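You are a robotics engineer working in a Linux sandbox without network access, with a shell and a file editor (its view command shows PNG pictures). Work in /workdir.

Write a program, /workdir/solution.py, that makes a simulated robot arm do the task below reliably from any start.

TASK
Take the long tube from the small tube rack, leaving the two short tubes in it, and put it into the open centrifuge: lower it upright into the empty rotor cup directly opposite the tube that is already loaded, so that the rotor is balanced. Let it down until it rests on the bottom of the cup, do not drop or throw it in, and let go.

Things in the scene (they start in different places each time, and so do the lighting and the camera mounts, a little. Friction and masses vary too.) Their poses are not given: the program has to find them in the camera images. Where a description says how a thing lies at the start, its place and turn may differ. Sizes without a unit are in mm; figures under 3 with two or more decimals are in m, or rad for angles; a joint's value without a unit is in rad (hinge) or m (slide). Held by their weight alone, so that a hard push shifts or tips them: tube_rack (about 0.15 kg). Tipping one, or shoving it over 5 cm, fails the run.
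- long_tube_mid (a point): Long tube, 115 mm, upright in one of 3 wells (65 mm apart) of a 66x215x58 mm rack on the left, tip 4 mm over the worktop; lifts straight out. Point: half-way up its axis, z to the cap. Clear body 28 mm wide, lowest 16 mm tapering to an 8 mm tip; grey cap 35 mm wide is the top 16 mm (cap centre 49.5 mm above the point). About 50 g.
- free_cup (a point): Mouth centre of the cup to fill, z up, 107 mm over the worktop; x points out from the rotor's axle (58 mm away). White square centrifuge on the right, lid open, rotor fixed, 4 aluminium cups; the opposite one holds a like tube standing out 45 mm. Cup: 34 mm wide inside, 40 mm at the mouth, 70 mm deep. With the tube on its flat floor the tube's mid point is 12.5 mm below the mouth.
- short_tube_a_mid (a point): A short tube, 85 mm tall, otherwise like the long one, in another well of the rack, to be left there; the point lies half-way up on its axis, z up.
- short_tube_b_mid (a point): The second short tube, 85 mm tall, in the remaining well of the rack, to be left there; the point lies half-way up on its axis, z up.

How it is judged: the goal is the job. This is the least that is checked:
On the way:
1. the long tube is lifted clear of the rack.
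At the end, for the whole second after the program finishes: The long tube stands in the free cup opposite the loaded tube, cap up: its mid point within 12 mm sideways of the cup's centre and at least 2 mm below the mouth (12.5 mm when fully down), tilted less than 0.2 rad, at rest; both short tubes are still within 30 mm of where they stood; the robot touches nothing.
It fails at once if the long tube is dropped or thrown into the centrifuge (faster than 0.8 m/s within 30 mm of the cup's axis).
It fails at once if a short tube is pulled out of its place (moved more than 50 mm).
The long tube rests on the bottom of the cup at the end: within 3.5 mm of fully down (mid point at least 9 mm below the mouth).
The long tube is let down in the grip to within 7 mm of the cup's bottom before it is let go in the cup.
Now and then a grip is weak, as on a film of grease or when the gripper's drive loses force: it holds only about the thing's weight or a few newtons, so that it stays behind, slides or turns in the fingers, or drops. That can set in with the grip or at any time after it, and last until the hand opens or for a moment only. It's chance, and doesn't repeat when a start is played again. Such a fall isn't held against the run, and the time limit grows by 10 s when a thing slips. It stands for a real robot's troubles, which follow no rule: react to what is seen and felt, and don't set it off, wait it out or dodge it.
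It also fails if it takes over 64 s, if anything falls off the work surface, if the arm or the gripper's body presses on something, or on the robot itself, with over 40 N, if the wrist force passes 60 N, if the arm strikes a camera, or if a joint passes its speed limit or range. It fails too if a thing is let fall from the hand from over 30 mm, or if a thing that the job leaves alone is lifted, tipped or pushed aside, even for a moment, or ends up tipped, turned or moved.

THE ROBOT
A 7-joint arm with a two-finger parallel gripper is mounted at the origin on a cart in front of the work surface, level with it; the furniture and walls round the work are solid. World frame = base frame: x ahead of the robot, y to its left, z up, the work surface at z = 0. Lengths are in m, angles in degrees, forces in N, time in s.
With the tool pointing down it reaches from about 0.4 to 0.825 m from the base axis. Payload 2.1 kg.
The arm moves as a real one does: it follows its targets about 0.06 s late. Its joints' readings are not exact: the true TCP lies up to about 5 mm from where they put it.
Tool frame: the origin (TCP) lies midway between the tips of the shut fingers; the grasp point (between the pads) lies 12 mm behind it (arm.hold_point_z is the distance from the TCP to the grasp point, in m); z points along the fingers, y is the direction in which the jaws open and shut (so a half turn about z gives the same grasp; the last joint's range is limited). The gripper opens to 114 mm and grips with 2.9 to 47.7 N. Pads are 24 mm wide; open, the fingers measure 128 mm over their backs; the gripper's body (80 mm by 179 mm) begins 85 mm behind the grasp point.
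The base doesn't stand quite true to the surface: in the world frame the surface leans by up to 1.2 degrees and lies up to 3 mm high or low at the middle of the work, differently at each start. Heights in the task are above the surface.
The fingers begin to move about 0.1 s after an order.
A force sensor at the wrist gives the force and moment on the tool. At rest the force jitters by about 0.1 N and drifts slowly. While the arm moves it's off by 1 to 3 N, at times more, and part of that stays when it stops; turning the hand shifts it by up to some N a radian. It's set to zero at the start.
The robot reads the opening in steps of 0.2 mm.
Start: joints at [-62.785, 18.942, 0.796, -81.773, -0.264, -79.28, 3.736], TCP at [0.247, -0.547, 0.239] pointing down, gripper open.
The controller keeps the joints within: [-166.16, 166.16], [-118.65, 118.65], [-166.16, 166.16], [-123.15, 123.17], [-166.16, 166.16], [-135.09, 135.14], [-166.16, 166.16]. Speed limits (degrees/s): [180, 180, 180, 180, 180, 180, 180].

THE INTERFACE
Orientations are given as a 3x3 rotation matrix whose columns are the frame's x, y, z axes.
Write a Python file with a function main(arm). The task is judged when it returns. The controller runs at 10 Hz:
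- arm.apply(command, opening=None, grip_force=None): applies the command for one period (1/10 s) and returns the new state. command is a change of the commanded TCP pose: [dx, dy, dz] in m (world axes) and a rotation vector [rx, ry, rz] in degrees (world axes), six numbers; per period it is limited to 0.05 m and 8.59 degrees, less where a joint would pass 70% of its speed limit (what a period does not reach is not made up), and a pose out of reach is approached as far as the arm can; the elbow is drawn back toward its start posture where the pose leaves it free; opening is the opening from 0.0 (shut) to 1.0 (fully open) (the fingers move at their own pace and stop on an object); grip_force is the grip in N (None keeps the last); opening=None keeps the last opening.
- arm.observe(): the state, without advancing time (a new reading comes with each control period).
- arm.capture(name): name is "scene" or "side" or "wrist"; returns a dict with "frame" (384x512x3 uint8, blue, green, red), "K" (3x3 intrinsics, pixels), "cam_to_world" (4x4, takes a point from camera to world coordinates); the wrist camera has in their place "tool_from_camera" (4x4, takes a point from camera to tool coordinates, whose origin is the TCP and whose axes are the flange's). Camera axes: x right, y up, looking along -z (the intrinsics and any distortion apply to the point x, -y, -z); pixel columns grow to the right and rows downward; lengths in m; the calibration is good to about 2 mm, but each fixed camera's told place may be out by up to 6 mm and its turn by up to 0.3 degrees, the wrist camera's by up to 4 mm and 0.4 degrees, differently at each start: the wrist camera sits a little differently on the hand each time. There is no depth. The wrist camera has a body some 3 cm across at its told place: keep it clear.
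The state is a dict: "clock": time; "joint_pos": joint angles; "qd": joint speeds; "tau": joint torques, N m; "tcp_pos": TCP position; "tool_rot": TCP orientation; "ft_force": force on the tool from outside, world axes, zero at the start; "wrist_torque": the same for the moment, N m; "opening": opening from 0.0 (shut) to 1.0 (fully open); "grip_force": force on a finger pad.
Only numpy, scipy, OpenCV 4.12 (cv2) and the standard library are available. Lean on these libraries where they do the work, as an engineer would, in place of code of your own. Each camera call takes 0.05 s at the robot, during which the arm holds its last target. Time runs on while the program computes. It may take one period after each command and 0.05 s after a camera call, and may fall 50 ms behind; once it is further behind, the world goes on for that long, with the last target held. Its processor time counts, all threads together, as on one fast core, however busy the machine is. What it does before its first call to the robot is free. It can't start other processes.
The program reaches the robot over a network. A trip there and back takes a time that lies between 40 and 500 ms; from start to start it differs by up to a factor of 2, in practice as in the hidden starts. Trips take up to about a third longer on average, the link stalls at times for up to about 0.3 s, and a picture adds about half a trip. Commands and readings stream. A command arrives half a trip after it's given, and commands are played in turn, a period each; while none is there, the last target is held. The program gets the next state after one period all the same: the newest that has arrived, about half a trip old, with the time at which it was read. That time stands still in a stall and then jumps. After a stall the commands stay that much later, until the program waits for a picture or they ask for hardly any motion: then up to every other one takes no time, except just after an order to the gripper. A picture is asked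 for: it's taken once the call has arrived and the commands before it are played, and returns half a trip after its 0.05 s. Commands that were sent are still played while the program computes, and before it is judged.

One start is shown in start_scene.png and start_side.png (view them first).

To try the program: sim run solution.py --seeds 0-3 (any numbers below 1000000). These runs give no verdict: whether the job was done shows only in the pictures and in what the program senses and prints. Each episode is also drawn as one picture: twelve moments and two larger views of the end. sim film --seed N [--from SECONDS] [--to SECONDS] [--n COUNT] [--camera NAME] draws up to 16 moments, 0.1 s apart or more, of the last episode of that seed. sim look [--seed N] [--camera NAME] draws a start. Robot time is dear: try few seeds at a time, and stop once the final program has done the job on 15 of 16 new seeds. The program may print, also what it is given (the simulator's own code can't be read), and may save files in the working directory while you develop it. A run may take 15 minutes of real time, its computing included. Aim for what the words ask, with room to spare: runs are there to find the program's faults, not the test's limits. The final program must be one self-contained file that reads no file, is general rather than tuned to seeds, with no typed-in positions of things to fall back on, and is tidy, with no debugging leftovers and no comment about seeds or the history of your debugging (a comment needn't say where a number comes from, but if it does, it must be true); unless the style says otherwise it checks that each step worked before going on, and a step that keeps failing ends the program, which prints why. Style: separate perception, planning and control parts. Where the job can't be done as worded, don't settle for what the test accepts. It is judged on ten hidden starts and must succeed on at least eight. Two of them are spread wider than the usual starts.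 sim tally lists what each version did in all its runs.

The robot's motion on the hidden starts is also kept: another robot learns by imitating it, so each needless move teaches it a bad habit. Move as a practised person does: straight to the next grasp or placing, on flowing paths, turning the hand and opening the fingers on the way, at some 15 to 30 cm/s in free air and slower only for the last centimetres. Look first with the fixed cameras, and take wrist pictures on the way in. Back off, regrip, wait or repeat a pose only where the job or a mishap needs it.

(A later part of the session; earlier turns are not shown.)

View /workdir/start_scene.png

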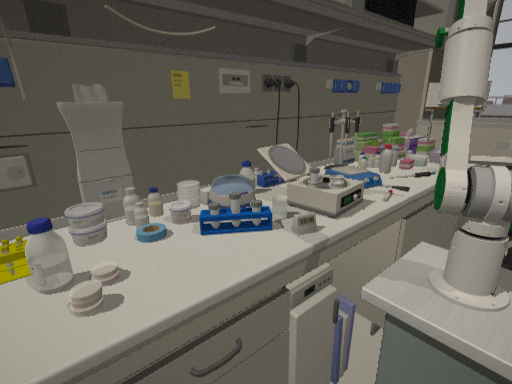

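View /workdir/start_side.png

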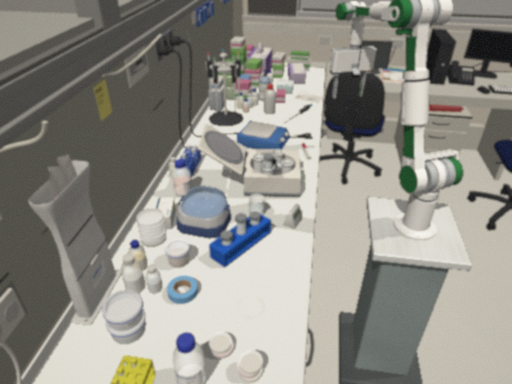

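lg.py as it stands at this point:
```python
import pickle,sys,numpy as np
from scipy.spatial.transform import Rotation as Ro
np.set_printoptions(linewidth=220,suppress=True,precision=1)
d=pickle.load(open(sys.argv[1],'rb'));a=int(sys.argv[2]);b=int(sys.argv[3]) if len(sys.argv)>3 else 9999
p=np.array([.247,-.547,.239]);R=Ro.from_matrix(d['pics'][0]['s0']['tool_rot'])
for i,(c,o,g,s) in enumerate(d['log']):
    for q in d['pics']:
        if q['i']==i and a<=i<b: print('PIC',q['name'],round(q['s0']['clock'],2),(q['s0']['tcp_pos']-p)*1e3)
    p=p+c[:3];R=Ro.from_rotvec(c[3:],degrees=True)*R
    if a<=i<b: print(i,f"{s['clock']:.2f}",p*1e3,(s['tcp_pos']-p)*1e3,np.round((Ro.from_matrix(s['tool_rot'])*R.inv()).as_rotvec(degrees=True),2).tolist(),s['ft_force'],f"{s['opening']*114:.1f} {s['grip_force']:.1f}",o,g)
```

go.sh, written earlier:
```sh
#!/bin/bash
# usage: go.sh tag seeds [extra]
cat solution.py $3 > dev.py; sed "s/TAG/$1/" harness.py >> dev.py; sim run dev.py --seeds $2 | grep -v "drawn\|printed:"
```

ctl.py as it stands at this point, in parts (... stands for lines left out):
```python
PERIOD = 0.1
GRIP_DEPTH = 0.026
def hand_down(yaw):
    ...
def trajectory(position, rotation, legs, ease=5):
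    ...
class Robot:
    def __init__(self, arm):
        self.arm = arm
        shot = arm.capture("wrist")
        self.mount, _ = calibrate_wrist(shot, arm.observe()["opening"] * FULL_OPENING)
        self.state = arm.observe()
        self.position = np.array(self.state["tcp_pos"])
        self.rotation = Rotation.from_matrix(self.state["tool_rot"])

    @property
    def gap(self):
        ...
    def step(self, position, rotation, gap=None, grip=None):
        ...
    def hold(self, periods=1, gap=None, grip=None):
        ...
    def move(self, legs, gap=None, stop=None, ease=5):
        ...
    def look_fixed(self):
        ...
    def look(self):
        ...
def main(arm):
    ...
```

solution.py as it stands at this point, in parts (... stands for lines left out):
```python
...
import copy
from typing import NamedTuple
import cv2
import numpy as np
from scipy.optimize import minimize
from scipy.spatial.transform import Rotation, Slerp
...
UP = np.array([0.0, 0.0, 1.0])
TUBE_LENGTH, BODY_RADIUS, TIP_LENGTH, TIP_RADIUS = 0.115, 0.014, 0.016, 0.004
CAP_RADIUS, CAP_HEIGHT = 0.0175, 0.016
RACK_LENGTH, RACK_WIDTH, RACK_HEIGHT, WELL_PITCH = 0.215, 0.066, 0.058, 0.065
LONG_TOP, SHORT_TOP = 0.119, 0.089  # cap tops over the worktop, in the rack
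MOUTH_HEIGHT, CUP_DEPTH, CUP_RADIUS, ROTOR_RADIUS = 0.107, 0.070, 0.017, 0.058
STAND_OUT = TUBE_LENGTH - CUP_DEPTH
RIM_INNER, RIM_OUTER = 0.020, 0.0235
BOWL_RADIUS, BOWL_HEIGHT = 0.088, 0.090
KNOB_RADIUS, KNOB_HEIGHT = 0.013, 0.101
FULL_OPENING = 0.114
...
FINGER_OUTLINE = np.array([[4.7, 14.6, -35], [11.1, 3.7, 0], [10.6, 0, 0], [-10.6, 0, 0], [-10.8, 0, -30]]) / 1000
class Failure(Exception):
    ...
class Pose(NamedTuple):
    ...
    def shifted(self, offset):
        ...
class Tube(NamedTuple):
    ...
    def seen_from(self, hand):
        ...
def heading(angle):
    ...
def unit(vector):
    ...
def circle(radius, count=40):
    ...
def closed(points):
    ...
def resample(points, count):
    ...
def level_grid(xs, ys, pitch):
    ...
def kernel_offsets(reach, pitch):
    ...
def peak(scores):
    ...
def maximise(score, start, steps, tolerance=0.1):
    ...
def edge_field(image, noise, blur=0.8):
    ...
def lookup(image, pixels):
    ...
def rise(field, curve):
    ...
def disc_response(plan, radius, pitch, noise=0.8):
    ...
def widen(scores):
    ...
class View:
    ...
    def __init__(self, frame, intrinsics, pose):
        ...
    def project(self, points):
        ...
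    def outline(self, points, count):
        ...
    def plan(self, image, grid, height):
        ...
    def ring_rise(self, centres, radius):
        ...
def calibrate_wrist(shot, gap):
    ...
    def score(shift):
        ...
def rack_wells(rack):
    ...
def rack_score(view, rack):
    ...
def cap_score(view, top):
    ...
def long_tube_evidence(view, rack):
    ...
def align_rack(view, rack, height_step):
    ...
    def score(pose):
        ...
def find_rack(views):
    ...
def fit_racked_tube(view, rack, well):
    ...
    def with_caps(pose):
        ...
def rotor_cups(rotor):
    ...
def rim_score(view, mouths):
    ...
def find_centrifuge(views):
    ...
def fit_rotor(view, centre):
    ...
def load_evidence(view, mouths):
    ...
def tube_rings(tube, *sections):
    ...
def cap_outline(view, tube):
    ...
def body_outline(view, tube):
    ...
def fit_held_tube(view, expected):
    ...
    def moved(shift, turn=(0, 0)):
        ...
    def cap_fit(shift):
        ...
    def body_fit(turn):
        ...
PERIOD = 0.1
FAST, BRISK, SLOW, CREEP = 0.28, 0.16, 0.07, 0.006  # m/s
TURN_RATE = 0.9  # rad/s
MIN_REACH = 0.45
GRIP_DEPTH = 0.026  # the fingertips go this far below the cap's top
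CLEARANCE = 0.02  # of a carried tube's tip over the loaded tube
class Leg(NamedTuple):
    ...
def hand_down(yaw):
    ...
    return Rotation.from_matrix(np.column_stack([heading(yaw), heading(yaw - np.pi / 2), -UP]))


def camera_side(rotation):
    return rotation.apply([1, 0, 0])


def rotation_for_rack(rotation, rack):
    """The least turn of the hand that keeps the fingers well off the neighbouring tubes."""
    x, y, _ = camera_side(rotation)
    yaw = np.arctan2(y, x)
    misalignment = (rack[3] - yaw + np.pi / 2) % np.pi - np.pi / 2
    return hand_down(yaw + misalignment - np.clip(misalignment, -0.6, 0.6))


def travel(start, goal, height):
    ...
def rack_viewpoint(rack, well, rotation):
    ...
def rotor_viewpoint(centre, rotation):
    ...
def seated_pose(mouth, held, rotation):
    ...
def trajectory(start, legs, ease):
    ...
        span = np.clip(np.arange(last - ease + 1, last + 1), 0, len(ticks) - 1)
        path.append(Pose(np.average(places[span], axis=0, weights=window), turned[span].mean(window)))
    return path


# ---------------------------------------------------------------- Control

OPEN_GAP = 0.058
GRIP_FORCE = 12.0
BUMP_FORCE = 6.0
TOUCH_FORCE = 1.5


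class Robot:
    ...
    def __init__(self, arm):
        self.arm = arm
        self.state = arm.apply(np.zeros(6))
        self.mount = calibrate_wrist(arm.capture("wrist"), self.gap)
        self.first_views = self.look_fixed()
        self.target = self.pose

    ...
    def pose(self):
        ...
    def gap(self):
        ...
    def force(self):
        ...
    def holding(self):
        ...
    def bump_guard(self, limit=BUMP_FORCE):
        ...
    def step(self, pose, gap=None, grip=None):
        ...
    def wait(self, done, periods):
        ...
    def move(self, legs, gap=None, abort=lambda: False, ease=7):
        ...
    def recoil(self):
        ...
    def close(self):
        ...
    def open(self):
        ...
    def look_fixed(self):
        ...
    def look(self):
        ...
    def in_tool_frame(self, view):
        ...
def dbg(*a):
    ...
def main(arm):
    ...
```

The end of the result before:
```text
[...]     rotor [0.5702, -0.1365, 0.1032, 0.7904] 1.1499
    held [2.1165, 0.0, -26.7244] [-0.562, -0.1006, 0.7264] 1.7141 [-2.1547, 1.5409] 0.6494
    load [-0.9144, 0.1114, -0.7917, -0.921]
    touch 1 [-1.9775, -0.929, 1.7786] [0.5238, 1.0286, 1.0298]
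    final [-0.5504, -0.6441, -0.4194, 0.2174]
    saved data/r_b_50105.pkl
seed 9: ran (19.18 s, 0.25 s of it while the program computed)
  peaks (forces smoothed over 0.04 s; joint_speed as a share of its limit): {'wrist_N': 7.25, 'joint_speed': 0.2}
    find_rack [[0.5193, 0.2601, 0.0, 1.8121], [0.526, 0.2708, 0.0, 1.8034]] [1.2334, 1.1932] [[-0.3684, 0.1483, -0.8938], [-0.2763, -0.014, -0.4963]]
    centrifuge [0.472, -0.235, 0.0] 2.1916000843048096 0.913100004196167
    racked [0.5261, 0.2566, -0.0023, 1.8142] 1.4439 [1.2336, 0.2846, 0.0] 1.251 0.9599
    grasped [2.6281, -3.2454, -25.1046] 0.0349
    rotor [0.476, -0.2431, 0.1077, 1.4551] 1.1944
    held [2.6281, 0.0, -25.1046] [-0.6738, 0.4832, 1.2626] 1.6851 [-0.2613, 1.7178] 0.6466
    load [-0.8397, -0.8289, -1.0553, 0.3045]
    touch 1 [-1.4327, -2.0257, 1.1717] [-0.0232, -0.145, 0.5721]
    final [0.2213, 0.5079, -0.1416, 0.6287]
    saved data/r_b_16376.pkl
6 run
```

```bash
cd /workdir; python3 lg.py data/r_b_44942.pkl 0 66 | cut -c1-150; python3 - <<'E'
import pickle,glob,numpy as np
np.set_printoptions(suppress=True,precision=1,linewidth=200)
for f in sorted(glob.glob('/workdir/data/r_*')):
    d=pickle.load(open(f,'rb'));c=np.cumsum([l[0][:3] for l in d['log']],0)+[.247,-.547,.239]
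    g=[i for i,l in enumerate(d['log']) if l[3]['grip_force']>8][0]
    print(f[-14:],*[(p['s0']['tcp_pos']-(c[p['i']-1] if p['i'] else [.247,-.547,.239]))*1e3 for p in d['pics']],(d['log'][g][3]['tcp_pos']-c[g])*1e3)
E
```

```text
0 0.00 [ 247. -547.  239.] [ 2.8  3.1 -2.6] [-0.0, 0.01, -0.02] [0. 0. 0.] 113.9 0.0 None None
PIC wrist 0.48 [ 3.   3.3 -2.6]
PIC scene 1.01 [ 2.9  3.2 -2.6]
PIC side 1.48 [ 2.9  3.2 -2.6]
1 1.79 [ 247.2 -546.5  239. ] [ 2.7  2.7 -2.6] [-0.0, 0.01, -0.0] [ 0.  -0.5 -0.1] 113.9 0.0 0.5087719298245614 None
2 1.88 [ 248.2 -544.3  239. ] [ 1.7  0.5 -2.7] [-0.0, 0.01, -0.0] [ 0.1 -0.4 -0.2] 113.9 0.0 None None
3 1.98 [ 250.6 -538.9  239.1] [-0.7 -4.9 -2.7] [0.0, 0.01, 0.0] [ 0.1 -0.5 -0.1] 113.9 0.0 None None
4 2.11 [ 255.  -528.9  239.2] [ -5.1 -14.9  -2.7] [-0.0, 0.0, -0.0] [ 0.1 -0.3 -0.3] 113.9 0.0 None None
5 2.22 [ 261.7 -513.9  239.3] [-12.1 -30.   -1.7] [-0.14, 0.03, -0.05] [ 0.2  0.1 -0.1] 106.7 0.0 None None
6 2.32 [ 270.3 -494.5  239.5] [-20.5 -48.   -1.1] [-0.36, -0.01, -0.22] [ 0.  -0.6  0.1] 93.8 0.0 None None
7 2.42 [ 280.4 -471.8  239.7] [-29.8 -63.9  -1.1] [-0.35, 0.12, -0.43] [-1.  -1.8 -0. ] 80.3 0.0 None None
8 2.52 [ 291.3 -447.3  239.9] [-34.1 -74.6  -1.2] [-0.34, 0.11, -0.36] [ 0.3 -1.1 -0.4] 65.6 0.0 None None
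9 2.60 [ 302.3 -422.4  240.2] [-40.1 -87.2  -1.2] [-0.37, 0.16, -0.4] [ 0.6 -0.7  0.9] 59.6 0.0 None None
10 2.74 [ 313.4 -397.5  240.4] [-37.3 -81.9  -0.9] [-0.35, 0.12, -0.39] [0.8 0.4 0.1] 58.2 0.0 None None
11 2.83 [ 324.5 -372.5  240.6] [-39.2 -86.9  -0.8] [-0.35, 0.1, -0.4] [ 0.7 -0.9  0.3] 58.0 0.0 None None
12 2.92 [ 335.5 -347.6  240.9] [-41.2 -90.3  -0.7] [-0.14, 0.29, 0.05] [ 0.4 -1.4 -0.5] 58.0 0.0 None None
13 3.02 [ 346.6 -322.7  241.1] [-42.5 -91.5  -0.7] [-0.3, 0.17, -0.26] [ 1.  -0.8  0. ] 58.0 0.0 None None
14 3.13 [ 357.7 -297.8  241.3] [-42.1 -87.8  -0.6] [-0.09, 0.34, -0.41] [ 0.3 -2.   0.8] 58.0 0.0 None None
15 3.23 [ 368.7 -272.8  241.6] [-39.4 -86.7  -0.5] [-0.17, 0.2, -0.24] [2.1 0.4 1.3] 58.0 0.0 None None
16 3.32 [ 379.7 -247.9  241.8] [-41.6 -91.6  -0.5] [-0.25, 0.21, -0.28] [-1.  -1.1  2.4] 58.0 0.0 None None
17 3.40 [ 390.3 -222.9  241.9] [-43.2 -95.9  -0.3] [-0.27, 0.25, -0.27] [-0.4 -0.5 -0.5] 58.0 0.0 None None
18 3.53 [ 399.8 -197.6  241.7] [-38.4 -87.9   0.2] [-0.26, 0.29, -0.27] [-0.  -0.4 -0.5] 58.0 0.0 None None
19 3.62 [ 407.7 -172.   241.1] [-36.3 -90.7   1. ] [-0.27, 0.29, -0.27] [-0.8 -0.2 -1.2] 58.0 0.0 None None
20 3.68 [ 413.6 -146.   240. ] [ -35.8 -102.2    2.2] [-0.27, 0.28, -0.27] [ 0.9  0.9 -0.3] 58.0 0.0 None None
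21 3.83 [ 417.6 -119.5  238.4] [-24.8 -93.5   3.9] [-0.32, 0.21, -0.27] [ 0.3 -1.  -1.2] 58.0 0.0 None None
22 3.92 [419.9 -92.8 236.3] [-17.8 -97.4   5.6] [-0.39, 0.03, -0.27] [ 0.5 -0.4 -1.5] 58.0 0.0 None None
23 4.03 [421.1 -65.7 234. ] [-10.7 -94.4   7.1] [-0.39, 0.02, -0.27] [ 2.  -1.1  1. ] 58.0 0.0 None None
24 4.13 [421.9 -38.6 231.5] [ -6.4 -95.3   8.2] [-0.38, 0.02, -0.27] [-0.4  0.9 -0.8] 58.0 0.0 None None
25 4.22 [422.5 -11.5 229. ] [  -4.2 -100.3    9.2] [-0.38, 0.01, -0.27] [ 1.6 -0.2  0.8] 58.0 0.0 None None
26 4.33 [423.2  15.7 226.5] [ -2.7 -96.1   9.2] [-0.37, 0.01, -0.27] [1.2 0.  1.7] 58.0 0.0 None None
27 4.44 [423.8  42.8 224. ] [ -2.3 -93.9   9.2] [-0.36, -0.0, -0.27] [1.2 1.4 0.7] 58.0 0.0 None None
28 4.53 [424.5  70.  221.6] [ -2.6 -98.5   9.6] [-0.36, 0.03, -0.28] [-1.  -0.3  0.3] 58.0 0.0 None None
29 4.63 [425.1  97.1 219.1] [ -2.5 -96.2   9.4] [-0.35, 0.01, -0.27] [ 1.6  0.3 -0.8] 58.0 0.0 None None
30 4.72 [425.8 124.3 216.6] [  -2.8 -100.8   10.3] [-0.36, -0.06, -0.27] [-0.1  0.6  0.3] 58.0 0.0 None None
31 4.81 [426.5 151.4 214.1] [  -2.8 -102.9   11.3] [-0.35, -0.17, -0.28] [-1.   0.1 -0.9] 58.0 0.0 None None
32 4.88 [427.1 178.6 211.6] [  -3.7 -111.9   11.6] [-0.31, -0.12, -0.3] [-1.7  1.2 -0.3] 58.0 0.0 None None
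33 5.03 [427.7 205.2 209.1] [ -5.8 -96.5   8.4] [-0.42, 0.21, -0.29] [ 0.6  1.  -0.4] 58.0 0.0 None None
34 5.10 [428.3 230.  206.9] [  -5.6 -104.     9.1] [-0.36, 0.11, -0.14] [0.7 2.5 0. ] 58.0 0.0 None None
35 5.23 [428.9 251.2 204.9] [ -5.4 -92.4   7.9] [-0.47, 0.22, -0.29] [ 0.7 -0.3  0.2] 58.0 0.0 None None
36 5.31 [429.3 267.5 203.4] [ -4.8 -87.9   7.5] [-0.42, 0.12, -0.42] [ 1.5 -0.9 -0.6] 58.0 0.0 None None
37 5.43 [429.5 278.3 202.4] [ -4.6 -64.7   5.6] [-0.39, 0.11, -0.22] [ 0.2 -0.5 -1.2] 58.0 0.0 None None
38 5.53 [429.7 284.3 201.9] [ -4.3 -48.9   4.2] [-0.39, 0.12, -0.23] [ 0.9  0.3 -0.4] 58.0 0.0 None None
39 5.64 [429.7 286.7 201.7] [ -4.  -28.5   2.3] [-0.4, 0.12, -0.2] [-0.4  0.  -0.4] 58.0 0.0 None None
40 5.72 [429.7 287.2 201.6] [ -4.2 -16.8   1.3] [-0.35, 0.13, -0.07] [0.4 1.5 0.4] 58.0 0.0 None None
41 5.83 [429.7 287.2 201.6] [-3.3 -5.9  0.5] [-0.33, 0.09, 0.01] [ 0.  -0.3  1.2] 58.0 0.0 None None
PIC wrist 6.33 [ 0.6 -1.9 -0.5]
42 6.56 [429.7 287.  200.4] [ 0.5 -1.7  0.7] [-0.39, 0.19, -0.41] [ 0.5 -0.4 -0.2] 58.0 0.0 None None
43 6.66 [429.8 286.4 195.3] [ 0.  -0.1  5.8] [-0.37, 0.19, -0.29] [ 1.  -0.3  0.1] 58.0 0.0 None None
44 6.75 [429.9 285.1 185.1] [-0.2  1.6 16.1] [-0.35, 0.18, -0.24] [ 0.7 -0.7  0. ] 58.0 0.0 None None
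45 6.86 [430.1 283.6 171. ] [-1.   3.9 29.3] [-0.36, 0.23, -0.11] [ 0.3  0.2 -0.7] 58.0 0.0 None None
46 6.96 [430.2 282.4 155.7] [ 0.   6.9 42.2] [-0.18, 0.03, 0.03] [ 0.6  0.2 -0. ] 58.0 0.0 None None
47 7.06 [430.2 281.8 140.5] [-0.5  7.9 48.4] [-0.11, 0.05, 0.15] [0.3 0.7 0.2] 58.0 0.0 None None
48 7.15 [430.2 281.7 126.3] [-0.6  5.4 52.2] [-0.21, 0.13, 0.04] [-1.  -0.1  0.5] 58.0 0.0 None None
49 7.23 [430.2 281.7 114.4] [-0.   3.4 51.4] [-0.21, 0.12, -0.07] [ 0.4 -0.3  0.6] 58.0 0.0 None None
50 7.33 [430.2 281.7 105.8] [-1.   0.4 48.6] [-0.42, 0.36, -0.19] [-0.1 -0.   1.1] 58.0 0.0 None None
51 7.46 [430.2 281.7 100.8] [ 1.3 -0.2 35.8] [-0.24, 0.06, -0.27] [ 1.8 -0.6  0. ] 58.0 0.0 None None
52 7.56 [430.2 281.7  98.5] [ 0.9 -0.7 24.2] [-0.3, 0.13, -0.29] [-0.  -0.1  0.4] 58.0 0.0 None None
53 7.65 [430.2 281.7  98. ] [ 0.3 -0.4 14.4] [-0.33, 0.18, -0.23] [ 0.5 -0.4 -0.5] 58.0 0.0 None None
54 7.75 [430.2 281.7  98. ] [-0.4  0.7  6.4] [-0.32, 0.21, -0.1] [ 0.2  0.1 -0.6] 58.0 0.0 0.0 12.0
55 7.85 [430.2 281.7  98. ] [-1.   2.   1.9] [-0.3, 0.19, 0.07] [ 0.1 -0.6 -0.8] 58.0 0.0 None None
56 7.96 [430.2 281.7  98. ] [-0.6  1.   0. ] [-0.34, 0.17, -0.03] [ 0.2  0.1 -0.2] 58.0 0.0 None None
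57 8.06 [430.2 281.7  98. ] [-0.9  0.1 -0.8] [-0.38, 0.22, -0.09] [0.7 0.2 0.1] 58.0 0.0 None None
58 8.16 [430.2 281.7  98. ] [-1.6 -0.6 -1.4] [-0.44, 0.29, -0.11] [0.4 0.2 0.2] 52.5 0.0 None None
59 8.26 [430.2 281.7  98. ] [-1.8 -1.  -1.7] [-0.46, 0.33, -0.14] [ 0.3  0.3 -0. ] 40.0 0.0 None None
60 8.33 [430.2 281.7  98. ] [-1.4 -0.8 -1.4] [-0.43, 0.29, -0.16] [ 0.3  0.1 -0.4] 35.1 11.9 None None
61 8.45 [430.2 281.7  98.3] [-1.1 -0.4 -1.5] [-0.4, 0.26, -0.15] [ 0.6  0.2 -0.7] 35.1 11.9 None None
62 8.55 [430.2 281.7  99.9] [-0.7 -0.2 -2.9] [-0.38, 0.23, -0.16] [ 0.7  0.4 -0.6] 35.1 11.9 None None
63 8.65 [430.2 281.7 104.1] [-0.5 -0.1 -6.8] [-0.36, 0.21, -0.16] [ 0.7  0.2 -0.6] 35.1 11.9 None None
64 8.75 [430.2 281.7 112.1] [ -0.4   0.  -14.6] [-0.35, 0.2, -0.16] [ 0.7 -0.  -0.6] 35.1 11.9 None None
65 8.83 [430.2 281.7 124.7] [ -0.2   0.2 -26.9] [-0.33, 0.18, -0.17] [ 0.6  0.1 -0.4] 35.1 11.9 None None
/r_a_33512.pkl [ 2.8  0.2 -3. ] [ 2.8  0.2 -3.1] [ 2.8  0.2 -3.1] [ 0.5 -4.3 -0.4] [ 0.2  2.1 -0.3] [-0.5  0.1 -0.7] [-1.7 -0.5 -1.6]
a/r_a_6176.pkl [ 1.9  0.7 -0.8] [ 1.8  0.7 -0.7] [ 1.7  0.7 -0.8] [-1.2 -1.6 -0.4] [-0.4  0.6  0. ] [-0.4  0.1 -0.6] [-2.1  0.3 -1.6]
/r_a_92345.pkl [ 3.8  1.8 -0.8] [ 3.8  1.8 -0.7] [ 3.8  1.8 -0.7] [ 0.  -1.2 -0.5] [ 0.6  1.9 -0.2] [-0.4  0.1 -0.6] [-1.8  0.8 -1.3]
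/r_a_97840.pkl [ 2.5  1.1 -0.6] [ 2.3  1.  -0.6] [ 2.4  1.  -0.6] [-0.1 -0.7 -0.4] [ 0.7  3.6 -0.4] [-0.4 -0.  -0.8] [-2.3  1.1 -1.2]
/r_b_16376.pkl [ 1.2  2.1 -2.6] [ 1.   2.  -2.7] [ 1.1  2.1 -2.6] [-0.8 -1.8 -0.4] [ 1.3  3.3 -0.2] [-0.3  0.1 -0.6] [-3.1  3.  -1.7]
/r_b_44942.pkl [ 3.   3.3 -2.6] [ 2.9  3.2 -2.6] [ 2.9  3.2 -2.6] [ 0.6 -1.9 -0.5] [ 0.7  1.4 -0.1] [-0.4  0.1 -0.6] [-1.4 -0.8 -1.4]
/r_b_50105.pkl [ 1.9  0.9 -0.7] [ 1.9  0.9 -0.7] [ 1.8  0.9 -0.7] [ 0.3 -1.3 -0.5] [ 0.1  0.4 -0.1] [-0.4  0.1 -0.6] [-2.5  1.2 -1.4]
/r_b_76953.pkl [ 3.8  1.9 -0.8] [ 3.7  1.9 -0.8] [ 3.7  1.9 -0.8] [ 0.9 -3.6 -0.5] [ 0.2  1.1 -0.2] [-0.4  0.1 -0.6] [-1.7 -0.6 -1.6]
/r_b_78536.pkl [ 1.2  2.1 -2.6] [ 1.1  2.  -2.6] [ 1.1  2.  -2.6] [ 0.7 -4.2 -0.5] [-0.2  0.6 -0.2] [-0.5  0.2 -0.5] [-1.6 -0.3 -1.5]
/r_b_82899.pkl [ 1.9  0.4 -3.2] [ 1.9  0.3 -3.2] [ 2.1  0.4 -3.2] [-0.2 -0.7 -0.3] [ 0.3  2.8 -0.2] [-0.3  0.1 -0.5] [-2.  -0.  -1.7]
```

```bash
cd /workdir; python3 - <<'E'
s=open('solution.py').read()
s=s.replace('''        self.state = arm.apply(np.zeros(6))
        self.mount = calibrate_wrist(arm.capture("wrist"), self.gap)
        self.first_views = self.look_fixed()
        self.target = self.pose
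''','''        self.state = arm.observe()
        self.mount = calibrate_wrist(arm.capture("wrist"), self.gap)
        self.first_views = self.look_fixed()
        # Commands add to the controller's own start target, from which the resting arm is a few mm off.
        self.target = Pose(START_TCP, hand_down(hand_yaw(self.pose.rotation)))
''').replace('''OPEN_GAP =''','''START_TCP = np.array([0.247, -0.547, 0.239])
OPEN_GAP =''').replace('''    x, y, _ = camera_side(rotation)
    yaw = np.arctan2(y, x)
''','''    yaw = hand_yaw(rotation)
''').replace('''def rotation_for_rack''','''def hand_yaw(rotation):
    x, y, _ = rotation.apply([0, 1, 0])
    return np.arctan2(x, -y)


def rotation_for_rack''')
open('solution.py','w').write(s)
E
./go.sh c 12-21
```

```text
seed 12: ran (20.27 s, 0.72 s of it while the program computed)
  peaks (forces smoothed over 0.04 s; joint_speed as a share of its limit): {'wrist_N': 8.6, 'joint_speed': 0.23}
    find_rack [[0.557, 0.3425, 0.0, 1.573], [0.5597, 0.3449, 0.0, 1.5828]] [1.1654, 1.1607] [[0.1959, -0.5776, -0.6629], [0.357, -0.5426, -0.4175]]
    centrifuge [0.547, -0.229, 0.0] 2.5481998920440674 0.9366000294685364
    racked [0.5585, 0.3449, -0.0039, 1.568] 1.1716 [-0.3864, -0.0183, 0.0] 1.2979 0.8528
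    grasped [0.0968, -1.7951, -27.723] 0.0347
    rotor [0.5407, -0.2177, 0.1084, 1.0296] 1.058
    held [0.0968, 0.0, -27.723] [0.445, 0.6716, 0.0091] 1.6059 [-0.8821, 1.687] 0.605
    load [-0.9832, -0.7965, -0.5084, 0.2882]
    touch 1 [-0.1124, -0.1865, -1.2994] [-0.5918, 0.4514, 1.9205]
    final [-0.9884, 0.308, -0.7142, 0.3668]
    saved data/r_c_55046.pkl
seed 13: ran (20.15 s, 0.56 s of it while the program computed)
  peaks (forces smoothed over 0.04 s; joint_speed as a share of its limit): {'wrist_N': 9.72, 'joint_speed': 0.2}
    find_rack [[0.5715, 0.3449, 0.0, 1.4911], [0.565, 0.3436, 0.0, 1.5181]] [1.2269, 1.2154] [[-0.6723, -0.6631, 0.375], [-0.9956, -0.3021, 0.2999]]
    centrifuge [0.55, -0.205, 0.0] 2.661600112915039 0.9261999726295471
    racked [0.5705, 0.3468, -0.0015, 1.5104] 1.3046 [0.5797, -0.7733, 0.0] 1.2329 0.6857
    grasped [0.9451, -1.7427, -27.7797] 0.0347
    rotor [0.5552, -0.2056, 0.1026, 1.5193] 1.2023
    held [0.9451, 0.0, -27.7797] [0.9365, 0.498, -0.9312] 1.3845 [-1.2112, 0.9517] 0.4747
    load [-0.9089, -0.5393, -0.8512, 0.0863]
    touch 1 [-0.0918, -0.2634, 1.9253] [0.2905, 0.293, 1.2895]
    final [-0.1663, 0.0964, -0.1564, 0.6095]
    saved data/r_c_97421.pkl
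seed 14: ran (18.78 s, 0.84 s of it while the program computed)
  peaks (forces smoothed over 0.04 s; joint_speed as a share of its limit): {'wrist_N': 9.87, 'joint_speed': 0.22}
    find_rack [[0.4683, 0.3235, 0.0, 2.1479], [0.4757, 0.318, 0.0, 2.1159]] [1.2054, 1.1908] [[0.21, -0.6232, -0.6927], [0.2709, -0.8138, -0.8363]]
    centrifuge [0.472, -0.187, 0.0] 2.3629000186920166 0.7555000185966492
    racked [0.4726, 0.3189, -0.0053, 2.1422] 1.4194 [-0.4165, -0.0923, 0.0] 1.225 0.7056
    grasped [0.3174, -1.7843, -27.5649] 0.0345
    rotor [0.4698, -0.1841, 0.1057, 0.4486] 1.1911
    held [0.3174, 0.0, -27.5649] [1.0268, 0.456, -0.1792] 1.3574 [-0.9227, 1.0239] 0.6253
    load [-0.9755, -0.9117, 0.3995, -0.9968]
    touch 1 [-1.0762, -0.8925, -0.5381] [-4.9479, -2.2703, 3.2965]
    final [0.2443, 0.0476, 0.2825, 0.4479]
    saved data/r_c_70783.pkl
seed 15: ran (20.42 s, 0.87 s of it while the program computed)
  peaks (forces smoothed over 0.04 s; joint_speed as a share of its limit): {'wrist_N': 8.97, 'joint_speed': 0.25}
    find_rack [[0.4718, 0.3283, 0.0, 0.9933], [0.4758, 0.3328, 0.0, 1.0232]] [1.3209, 1.1487] [[0.4899, -0.7548, -0.1337], [0.4435, -0.9572, -0.9873]]
    centrifuge [0.469, -0.22, 0.0] 1.6339999437332153 0.957099974155426
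    racked [0.4817, 0.3319, -0.0028, 1.0299] 1.0831 [-1.0063, -2.1481, 0.0] 1.4047 0.8005
    grasped [-0.5945, -1.4262, -27.4469] 0.0347
    rotor [0.4858, -0.2431, 0.0957, 1.3786] 1.1189
    held [-0.5945, 0.0, -27.4469] [1.6707, -0.1431, -1.262] 1.6845 [-1.5208, 1.0167] 0.7815
    load [-0.8448, 0.2001, -0.881, -0.856]
    touch 1 [-0.5919, -0.8084, 1.6202] [-0.3596, -1.0264, 2.5671]
    final [-0.2165, 0.6754, -0.173, 0.4405]
    saved data/r_c_69966.pkl
seed 16: ran (18.92 s, 0.47 s of it while the program computed)
  peaks (forces smoothed over 0.04 s; joint_speed as a share of its limit): {'wrist_N': 8.27, 'joint_speed': 0.21}
    find_rack [[0.4185, 0.3076, 0.0, 1.7878], [0.4234, 0.2948, 0.0, 1.7687]] [1.2759, 1.2194] [[-0.7623, 0.6591, -0.9847], [-0.4246, 0.2055, -0.5709]]
    centrifuge [0.625, -0.268, 0.0] 2.3510000705718994 0.7631000280380249
    racked [0.422, 0.3012, 0.0004, 1.7896] 1.4471 [0.7439, 0.2523, 0.0] 1.2688 0.7842
    grasped [-0.1096, -1.4666, -27.3206] 0.0347
    rotor [0.6227, -0.2635, 0.1085, 0.3609] 1.0385
    held [-0.1096, 0.0, -27.3206] [-0.5969, -0.2211, 3.2437] 1.5724 [-0.8491, 0.1337] 0.6747
    load [-0.9684, -0.91, 0.1977, -0.9959]
    touch 1 [-0.1178, -0.2517, 0.0597] [-0.6119, -0.1618, 2.0977]
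    final [0.1432, -0.0759, 0.599, -1.1385]
    saved data/r_c_47688.pkl
seed 17: ran (19.72 s, 0.73 s of it while the program computed)
  peaks (forces smoothed over 0.04 s; joint_speed as a share of its limit): {'wrist_N': 8.2, 'joint_speed': 0.2}
    find_rack [[0.5293, 0.3362, 0.0, 1.6991], [0.5145, 0.3222, 0.0, 1.7361]] [1.3258, 1.3338] [[-0.5787, -0.585, 0.2788], [-0.9827, -0.1732, 0.3172]]
    centrifuge [0.496, -0.238, 0.0] 2.236599922180176 0.8499000072479248
    racked [0.5199, 0.3337, 0.0012, 1.734] 1.2816 [-0.0707, -1.0848, 0.0] 1.2667 0.7404
    grasped [1.0562, -1.6395, -27.5442] 0.0345
    rotor [0.497, -0.2445, 0.0996, 0.306] 1.0219
    held [1.0562, 0.0, -27.5442] [0.9012, -0.1362, -1.0394] 1.4236 [-0.9669, 1.504] 0.6568
    load [-0.8856, -0.7548, 0.2832, -0.9797]
    touch 1 [-0.109, -0.3107, 0.0024] [0.076, 0.351, 2.9892]
    final [-0.0264, -0.2306, 0.6042, -0.7936]
    saved data/r_c_10933.pkl
seed 18: ran (19.34 s, 0.55 s of it while the program computed)
  peaks (forces smoothed over 0.04 s; joint_speed as a share of its limit): {'wrist_N': 7.81, 'joint_speed': 0.28}
    find_rack [[0.4743, 0.3688, 0.0, 1.3311], [0.4773, 0.372, 0.0, 1.3595]] [1.2032, 1.2631] [[-0.9237, 0.5208, -0.5794], [-0.8649, 0.2032, -0.6358]]
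    centrifuge [0.571, -0.253, 0.0] 2.3587000370025635 0.8205999732017517
    racked [0.4787, 0.37, 0.0004, 1.3555] 1.2139 [-0.5028, -0.3032, 0.0] 1.3139 0.7115
    grasped [-0.3121, -1.7287, -27.5977] 0.0347
    rotor [0.5757, -0.2628, 0.1046, 0.262] 0.9792
    held [-0.3121, 0.0, -27.5977] [0.7376, -0.1748, 1.7366] 1.4124 [0.1605, 1.595] 0.7477
    load [-0.9564, -0.7476, -0.249, 0.178]
    touch 1 [-0.1557, -0.1168, 0.5164] [-0.281, 0.0951, 1.905]
    final [-0.8569, 0.4157, -0.6878, 0.3206]
    saved data/r_c_66404.pkl
seed 19: ran (18.8 s, 1.0 s of it while the program computed)
  peaks (forces smoothed over 0.04 s; joint_speed as a share of its limit): {'wrist_N': 8.45, 'joint_speed': 0.27}
    find_rack [[0.4098, 0.2261, 0.0, 1.4641], [0.4206, 0.2227, 0.0, 1.4931]] [1.2959, 1.2007] [[-0.607, -0.8681, 0.6913], [-0.1484, -0.0944, 0.2328]]
    centrifuge [0.532, -0.151, 0.0] 2.273200035095215 0.8794999718666077
    racked [0.4171, 0.2178, -0.0023, 1.4701] 1.3048 [-0.6539, -0.4979, 0.0] 1.207 0.7527
    grasped [0.2785, -1.5179, -27.4054] 0.0347
    rotor [0.5344, -0.1629, 0.1021, 0.1084] 1.1851
    held [0.2785, 0.0, -27.4054] [-1.4795, 0.0035, -2.6416] 1.5758 [-2.3825, 1.49] 0.6981
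    load [-1.0483, -0.7435, -0.4183, 0.2482]
    touch 1 [-0.1498, -0.144, 2.3673] [0.2639, 0.452, 0.9559]
    final [-0.902, 0.0344, -1.0539, 0.2305]
    saved data/r_c_7826.pkl
seed 20: ran (20.41 s, 0.65 s of it while the program computed)
  peaks (forces smoothed over 0.04 s; joint_speed as a share of its limit): {'wrist_N': 8.92, 'joint_speed': 0.21}
    find_rack [[0.4041, 0.2166, 0.0, 1.413], [0.3906, 0.2243, 0.0, 1.1798]] [1.2733, 0.5222] [[-0.7624, -0.4458, 0.6977], [-0.1101, -0.6059, 0.1773]]
    centrifuge [0.574, -0.13, 0.0] 2.0550999641418457 0.8241000175476074
    racked [0.4086, 0.2233, -0.0032, 1.4321] 1.425 [-0.8661, -0.4376, 0.0] 1.3552 0.8111
    grasped [-0.3901, -2.0287, -27.4425] 0.0347
    rotor [0.5677, -0.1159, 0.1084, 0.2829] 1.013
    held [-0.3901, 0.0, -27.4425] [1.2853, 0.3765, 3.265] 1.4528 [0.4499, 1.7233] 0.484
    load [-0.8515, -0.5382, 0.157, -0.5657]
    touch 1 [-0.1333, -0.2068, -1.2018] [0.0232, -0.0994, 2.2768]
    final [0.0849, -0.1242, 0.6717, -1.0546]
    saved data/r_c_55663.pkl
seed 21: ran (20.61 s, 0.56 s of it while the program computed)
  peaks (forces smoothed over 0.04 s; joint_speed as a share of its limit): {'wrist_N': 8.01, 'joint_speed': 0.2}
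    find_rack [[0.4809, 0.3147, 0.0, 1.4271], [0.4652, 0.3221, 0.0, 1.4432]] [1.1697, 1.1382] [[-0.6828, 0.5058, -0.8932], [-0.4696, 0.1438, -0.4553]]
    centrifuge [0.547, -0.262, 0.0] 1.871399998664856 0.8276000022888184
    racked [0.4731, 0.3226, -0.0029, 1.4316] 1.2923 [1.133, 0.4111, 0.0] 1.4042 0.8643
    grasped [2.7969, -1.8197, -27.5446] 0.0345
    rotor [0.544, -0.2536, 0.1052, 1.3107] 1.0929
    held [2.7969, 0.0, -27.5446] [-0.0055, 0.5286, 0.8167] 1.633 [0.0383, 0.007] 0.656
    load [-0.8278, 0.2791, -0.7008, -0.7703]
    touch 1 [-0.145, -0.1442, 0.6696] [-0.0266, 0.135, 1.5747]
    final [-0.3185, 0.3691, -0.6457, 0.1496]
    saved data/r_c_82841.pkl
10 run
```

```bash
cd /workdir; python3 lg.py data/r_c_70783.pkl 84 | cut -c1-150; cat > mos6.py <<'E'
import pickle,cv2,numpy as np,sys
t=[]
for f in sys.argv[1:]:
    d=pickle.load(open(f,'rb'))
    t.append(np.vstack([p['frame'][:330,100:400] for p in d['pics'][4:6]]))
while len(t)%5: t.append(t[0]*0)
cv2.imwrite('o.png',cv2.resize(np.vstack([np.hstack(t[i:i+5]) for i in range(0,len(t),5)]),None,fx=1.3,fy=1.3))
E
python3 mos6.py data/r_c_*; ls data/r_c*
```

View /workdir/o.png

```text
84 10.25 [ 445.6 -107.6  276.2] [12.1 60.9 -0.8] [-0.28, -0.42, 0.2] [-0.2  0.5 -0.5] 34.5 12.0 None None
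85 10.35 [ 443.9 -117.8  276.7] [ 7.8 45.1 -1.2] [-0.27, -0.28, 0.14] [-0.2 -0.  -1.4] 34.5 12.0 None None
86 10.45 [ 443.2 -122.3  277. ] [ 3.  25.4 -0.2] [-0.27, -0.28, -0.19] [-1.1  0.4 -1.8] 34.5 12.0 None None
87 10.55 [ 443.  -123.3  277. ] [-0.4  9.7  0.8] [-0.31, -0.26, -0.31] [-0.1 -0.  -0.2] 34.5 12.0 None None
88 10.64 [ 443.  -123.3  277. ] [-1.2  1.9  1. ] [-0.3, -0.26, -0.31] [-0.7 -0.1 -0.6] 34.5 12.0 None None
PIC wrist 11.02 [ 1.1  3.7 -0.1]
89 11.38 [ 443.7 -123.6  276.8] [-0.5  1.  -0.1] [-0.23, -0.09, -0.08] [-0.3  0.2 -1. ] 34.5 12.0 None None
90 11.47 [ 446.8 -125.   276.1] [-3.8  1.9  0.7] [-0.17, -0.12, -0.15] [-0.1  0.2 -1.2] 34.5 12.0 None None
91 11.60 [ 454.  -128.2  274.3] [-11.    4.    2.1] [-0.06, -0.14, -0.27] [ 0.4  0.4 -0.6] 34.5 12.0 None None
92 11.67 [ 466.1 -133.5  271.4] [-23.1   8.5   4.3] [0.16, -0.02, -0.38] [-0.2  0.3 -0.6] 34.5 12.0 None None
93 11.79 [ 481.6 -140.4  267.3] [-32.8  13.    7. ] [0.31, -0.03, -0.3] [ 0.2 -0.3 -0.6] 34.5 12.0 None None
94 11.89 [ 497.2 -147.3  261.7] [-37.7  16.2  10.4] [0.39, -0.13, -0.18] [-0.3  1.5 -0.7] 34.5 12.0 None None
95 11.98 [ 509.5 -152.8  254.5] [-36.5  16.6  14.3] [0.36, -0.19, -0.1] [-0.4 -0.1  0.1] 34.5 12.0 None None
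96 12.09 [ 517.1 -156.2  245.5] [-25.5  12.2  17.7] [0.14, -0.37, -0.09] [-1.  -0.  -0.5] 34.5 12.0 None None
97 12.19 [ 520.6 -157.7  235.1] [-15.    6.8  21.3] [-0.04, -0.34, -0.17] [ 0.   0.9 -1.3] 34.5 12.0 None None
98 12.27 [ 521.5 -158.1  224.1] [-8.6  3.1 26.1] [-0.16, -0.26, -0.27] [-0.1  0.3 -0.4] 34.5 12.0 None None
99 12.39 [ 521.6 -158.1  213.6] [-0.6  0.5 26.1] [-0.25, -0.32, -0.22] [-0.9  0.8 -0.9] 34.5 12.0 None None
100 12.49 [ 521.6 -158.1  204.2] [ 1.6 -0.2 25.5] [-0.28, -0.35, -0.2] [-0.   0.3 -1.3] 34.5 12.0 None None
101 12.60 [ 521.6 -158.1  195.9] [ 1.1 -0.2 21.6] [-0.27, -0.24, -0.16] [-0.2  0.4 -0.4] 34.5 12.0 None None
102 12.69 [ 521.6 -158.1  188.5] [ 0.6 -0.  19.5] [-0.26, -0.17, -0.13] [0.6 0.1 0.1] 34.5 12.0 None None
103 12.78 [ 521.6 -158.1  181.5] [ 0.2  0.  18.9] [-0.26, -0.13, -0.15] [ 0.4  1.4 -0.1] 34.5 12.0 None None
104 12.90 [ 521.6 -158.1  174.7] [ 0.   0.1 15.8] [-0.25, -0.1, -0.16] [ 0.1  1.1 -0.5] 34.5 12.0 None None
105 12.98 [ 521.6 -158.1  167.8] [-0.   0.1 16.7] [-0.25, -0.09, -0.16] [-0.6  1.2 -0.4] 34.5 12.0 None None
106 13.10 [ 521.6 -158.1  161. ] [-0.1  0.  15.4] [-0.25, -0.09, -0.17] [ 0.   0.7 -0.7] 34.5 12.0 None None
107 13.18 [ 521.6 -158.1  154.4] [-0.3 -0.  16.2] [-0.26, -0.05, -0.18] [0.3 0.9 0. ] 34.5 12.0 None None
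108 13.28 [ 521.6 -158.1  148.4] [-2.   0.1 15.4] [-0.21, 0.23, -0.23] [-0.7 -0.2 -0.1] 34.5 12.0 None None
109 13.39 [ 521.6 -158.1  143.2] [-1.8 -0.1 13.4] [-0.24, 0.18, -0.29] [-0.6 -0.5 -0.5] 34.5 12.0 None None
110 13.47 [ 521.6 -158.1  138.7] [-1.7 -0.3 12.5] [-0.25, 0.14, -0.53] [-0.7 -0.7 -0.7] 34.5 12.0 None None
111 13.58 [ 521.6 -158.1  135. ] [-1.5 -0.4 10. ] [-0.27, 0.11, -0.47] [-0.9 -1.1 -0.4] 34.5 12.0 None None
112 13.67 [ 521.6 -158.1  132.1] [-1.5 -0.5  8.9] [-0.27, 0.1, -0.4] [-0.7 -0.7 -0.6] 34.5 12.0 None None
113 13.79 [ 521.6 -158.1  129.9] [-1.3 -0.9  6. ] [-0.34, 0.08, -0.29] [-1.6 -0.2 -0.5] 34.5 12.0 None None
114 13.89 [ 521.6 -158.1  128.6] [-1.2 -1.1  4.1] [-0.4, 0.07, -0.21] [-1.9 -1.2 -0.3] 34.5 12.0 None None
115 13.98 [ 521.6 -158.1  128.1] [-1.2 -1.3  2.4] [-0.44, 0.07, -0.15] [-1.7 -0.4 -0.4] 34.5 12.0 None None
116 14.09 [ 521.6 -158.1  127.9] [-1.  -1.4  0.8] [-0.46, 0.06, -0.09] [-1.6 -0.6 -0.5] 34.5 12.0 None None
117 14.19 [ 521.6 -158.1  127.4] [-1.1 -1.2  0.5] [-0.4, 0.06, -0.13] [-2.6 -0.9 -0.4] 34.5 12.0 None None
118 14.29 [ 521.6 -158.1  126.8] [-1.1 -1.4  0.8] [-0.36, 0.02, -0.22] [-2.2 -0.6 -0.4] 34.5 12.0 None None
119 14.39 [ 521.6 -158.1  126.2] [-1.1 -1.5  1. ] [-0.34, -0.0, -0.27] [-2.  -0.6 -0.5] 34.5 12.0 None None
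120 14.49 [ 521.6 -158.1  125.6] [-1.1 -1.5  1. ] [-0.32, -0.02, -0.31] [-2.4 -0.7 -0.5] 34.5 12.0 None None
121 14.59 [ 521.6 -158.1  125.1] [-1.1 -1.6  1.2] [-0.3, -0.05, -0.36] [-2.5 -0.9 -0.8] 34.5 12.0 None None
122 14.67 [ 521.6 -158.1  124.5] [-1.1 -1.5  1.3] [-0.3, -0.04, -0.35] [-2.6 -1.2 -0.1] 34.5 12.0 None None
123 14.78 [ 521.6 -158.1  123.9] [-1.1 -1.2  1.1] [-0.3, 0.0, -0.29] [-2.9 -1.5 -0.4] 34.5 12.0 None None
124 14.88 [ 521.6 -158.1  123.3] [-1.1 -1.   1. ] [-0.3, 0.01, -0.26] [-3.1 -1.8  0.1] 34.5 12.0 None None
125 14.97 [ 521.6 -158.1  122.8] [-1.1 -1.   1. ] [-0.3, 0.02, -0.26] [-3.7 -1.9  0.3] 34.5 12.0 None None
126 15.09 [ 521.6 -158.1  122.2] [-1.1 -0.9  0.8] [-0.3, 0.03, -0.24] [-3.6 -2.4  0.6] 34.5 11.9 None None
127 15.18 [ 521.6 -158.1  121.6] [-1.1 -0.8  0.9] [-0.3, 0.03, -0.24] [-4.1 -2.4  0.7] 34.5 11.9 None None
128 15.28 [ 521.6 -158.1  121. ] [-1.1 -0.9  1.4] [-0.3, 0.03, -0.22] [-4.9 -2.3  3.3] 34.5 11.9 None None
129 15.40 [ 521.6 -158.1  122.4] [-1.  -1.  -0.1] [-0.32, 0.02, -0.22] [-5.5 -2.1  5.5] 34.5 11.9 None None
130 15.49 [ 521.6 -158.1  122.4] [-0.9 -1.3 -0.1] [-0.35, 0.0, -0.22] [-5.7 -2.2  7.4] 34.5 11.9 0.5087719298245614 None
131 15.56 [ 521.6 -158.1  122.4] [-0.8 -1.3 -0.1] [-0.35, 0.0, -0.22] [-5.9 -1.9  7.6] 34.5 11.9 None None
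132 15.68 [ 521.6 -158.1  122.4] [-0.8 -1.4 -0.1] [-0.35, 0.02, -0.22] [-5.9 -2.   8.1] 34.5 11.9 None None
133 15.78 [ 521.6 -158.1  122.4] [ 5.9  5.9 -1.1] [0.15, -0.76, 0.58] [-0.1  0.2  0.5] 43.1 0.5 None None
134 15.89 [ 521.6 -158.1  123.5] [ 4.9  7.3 -2.5] [0.13, -0.5, 0.4] [-0.4  0.5 -0.6] 55.2 0.0 None None
135 15.97 [ 521.6 -158.1  128. ] [ 3.9  4.1 -6.8] [-0.02, -0.45, 0.15] [-0.5  0.5 -0.5] 57.6 0.0 None None
136 16.07 [ 521.6 -158.1  136.9] [  2.7   3.2 -15.6] [-0.06, -0.28, 0.07] [-0.3  0.4 -0. ] 58.0 0.0 None None
137 16.07 [ 521.6 -158.1  149.3] [  2.7   3.2 -27.9] [-0.06, -0.28, 0.07] [-0.3  0.4 -0. ] 58.0 0.0 None None
138 16.27 [ 521.6 -158.1  162.7] [ -1.9   1.5 -37.7] [-0.11, 0.21, -0.12] [-0.5  0.3 -0.1] 58.0 0.0 None None
139 16.37 [ 521.6 -158.1  176.1] [ -1.1   0.9 -50.3] [-0.17, 0.06, -0.15] [ 0.   0.2 -0.2] 58.0 0.0 None None
140 16.49 [ 521.6 -158.1  188.4] [ -1.5   0.3 -55.5] [-0.19, 0.12, -0.2] [-1.1  0.1 -0.6] 58.0 0.0 None None
141 16.59 [ 521.6 -158.1  197.4] [ -0.8  -0.5 -51.9] [-0.25, -0.02, -0.26] [-0.2  1.3 -0.2] 58.0 0.0 None None
142 16.69 [ 521.6 -158.1  201.8] [ -0.7  -1.1 -42.5] [-0.28, -0.08, -0.3] [ 0.8  0.2 -0.1] 58.0 0.0 None None
143 16.79 [ 521.6 -158.1  202.9] [ -0.4  -0.7 -29.9] [-0.28, -0.1, -0.26] [-0.5  0.3 -0. ] 58.0 0.0 None None
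144 16.89 [ 521.6 -158.1  202.9] [ -0.3  -0.4 -17.4] [-0.27, -0.1, -0.23] [-0.1 -0.9  1.4] 58.0 0.0 None None
data/r_c_10933.pkl
data/r_c_47688.pkl
data/r_c_55046.pkl
data/r_c_55663.pkl
data/r_c_66404.pkl
data/r_c_69966.pkl
data/r_c_70783.pkl
data/r_c_7826.pkl
data/r_c_82841.pkl
data/r_c_97421.pkl
```

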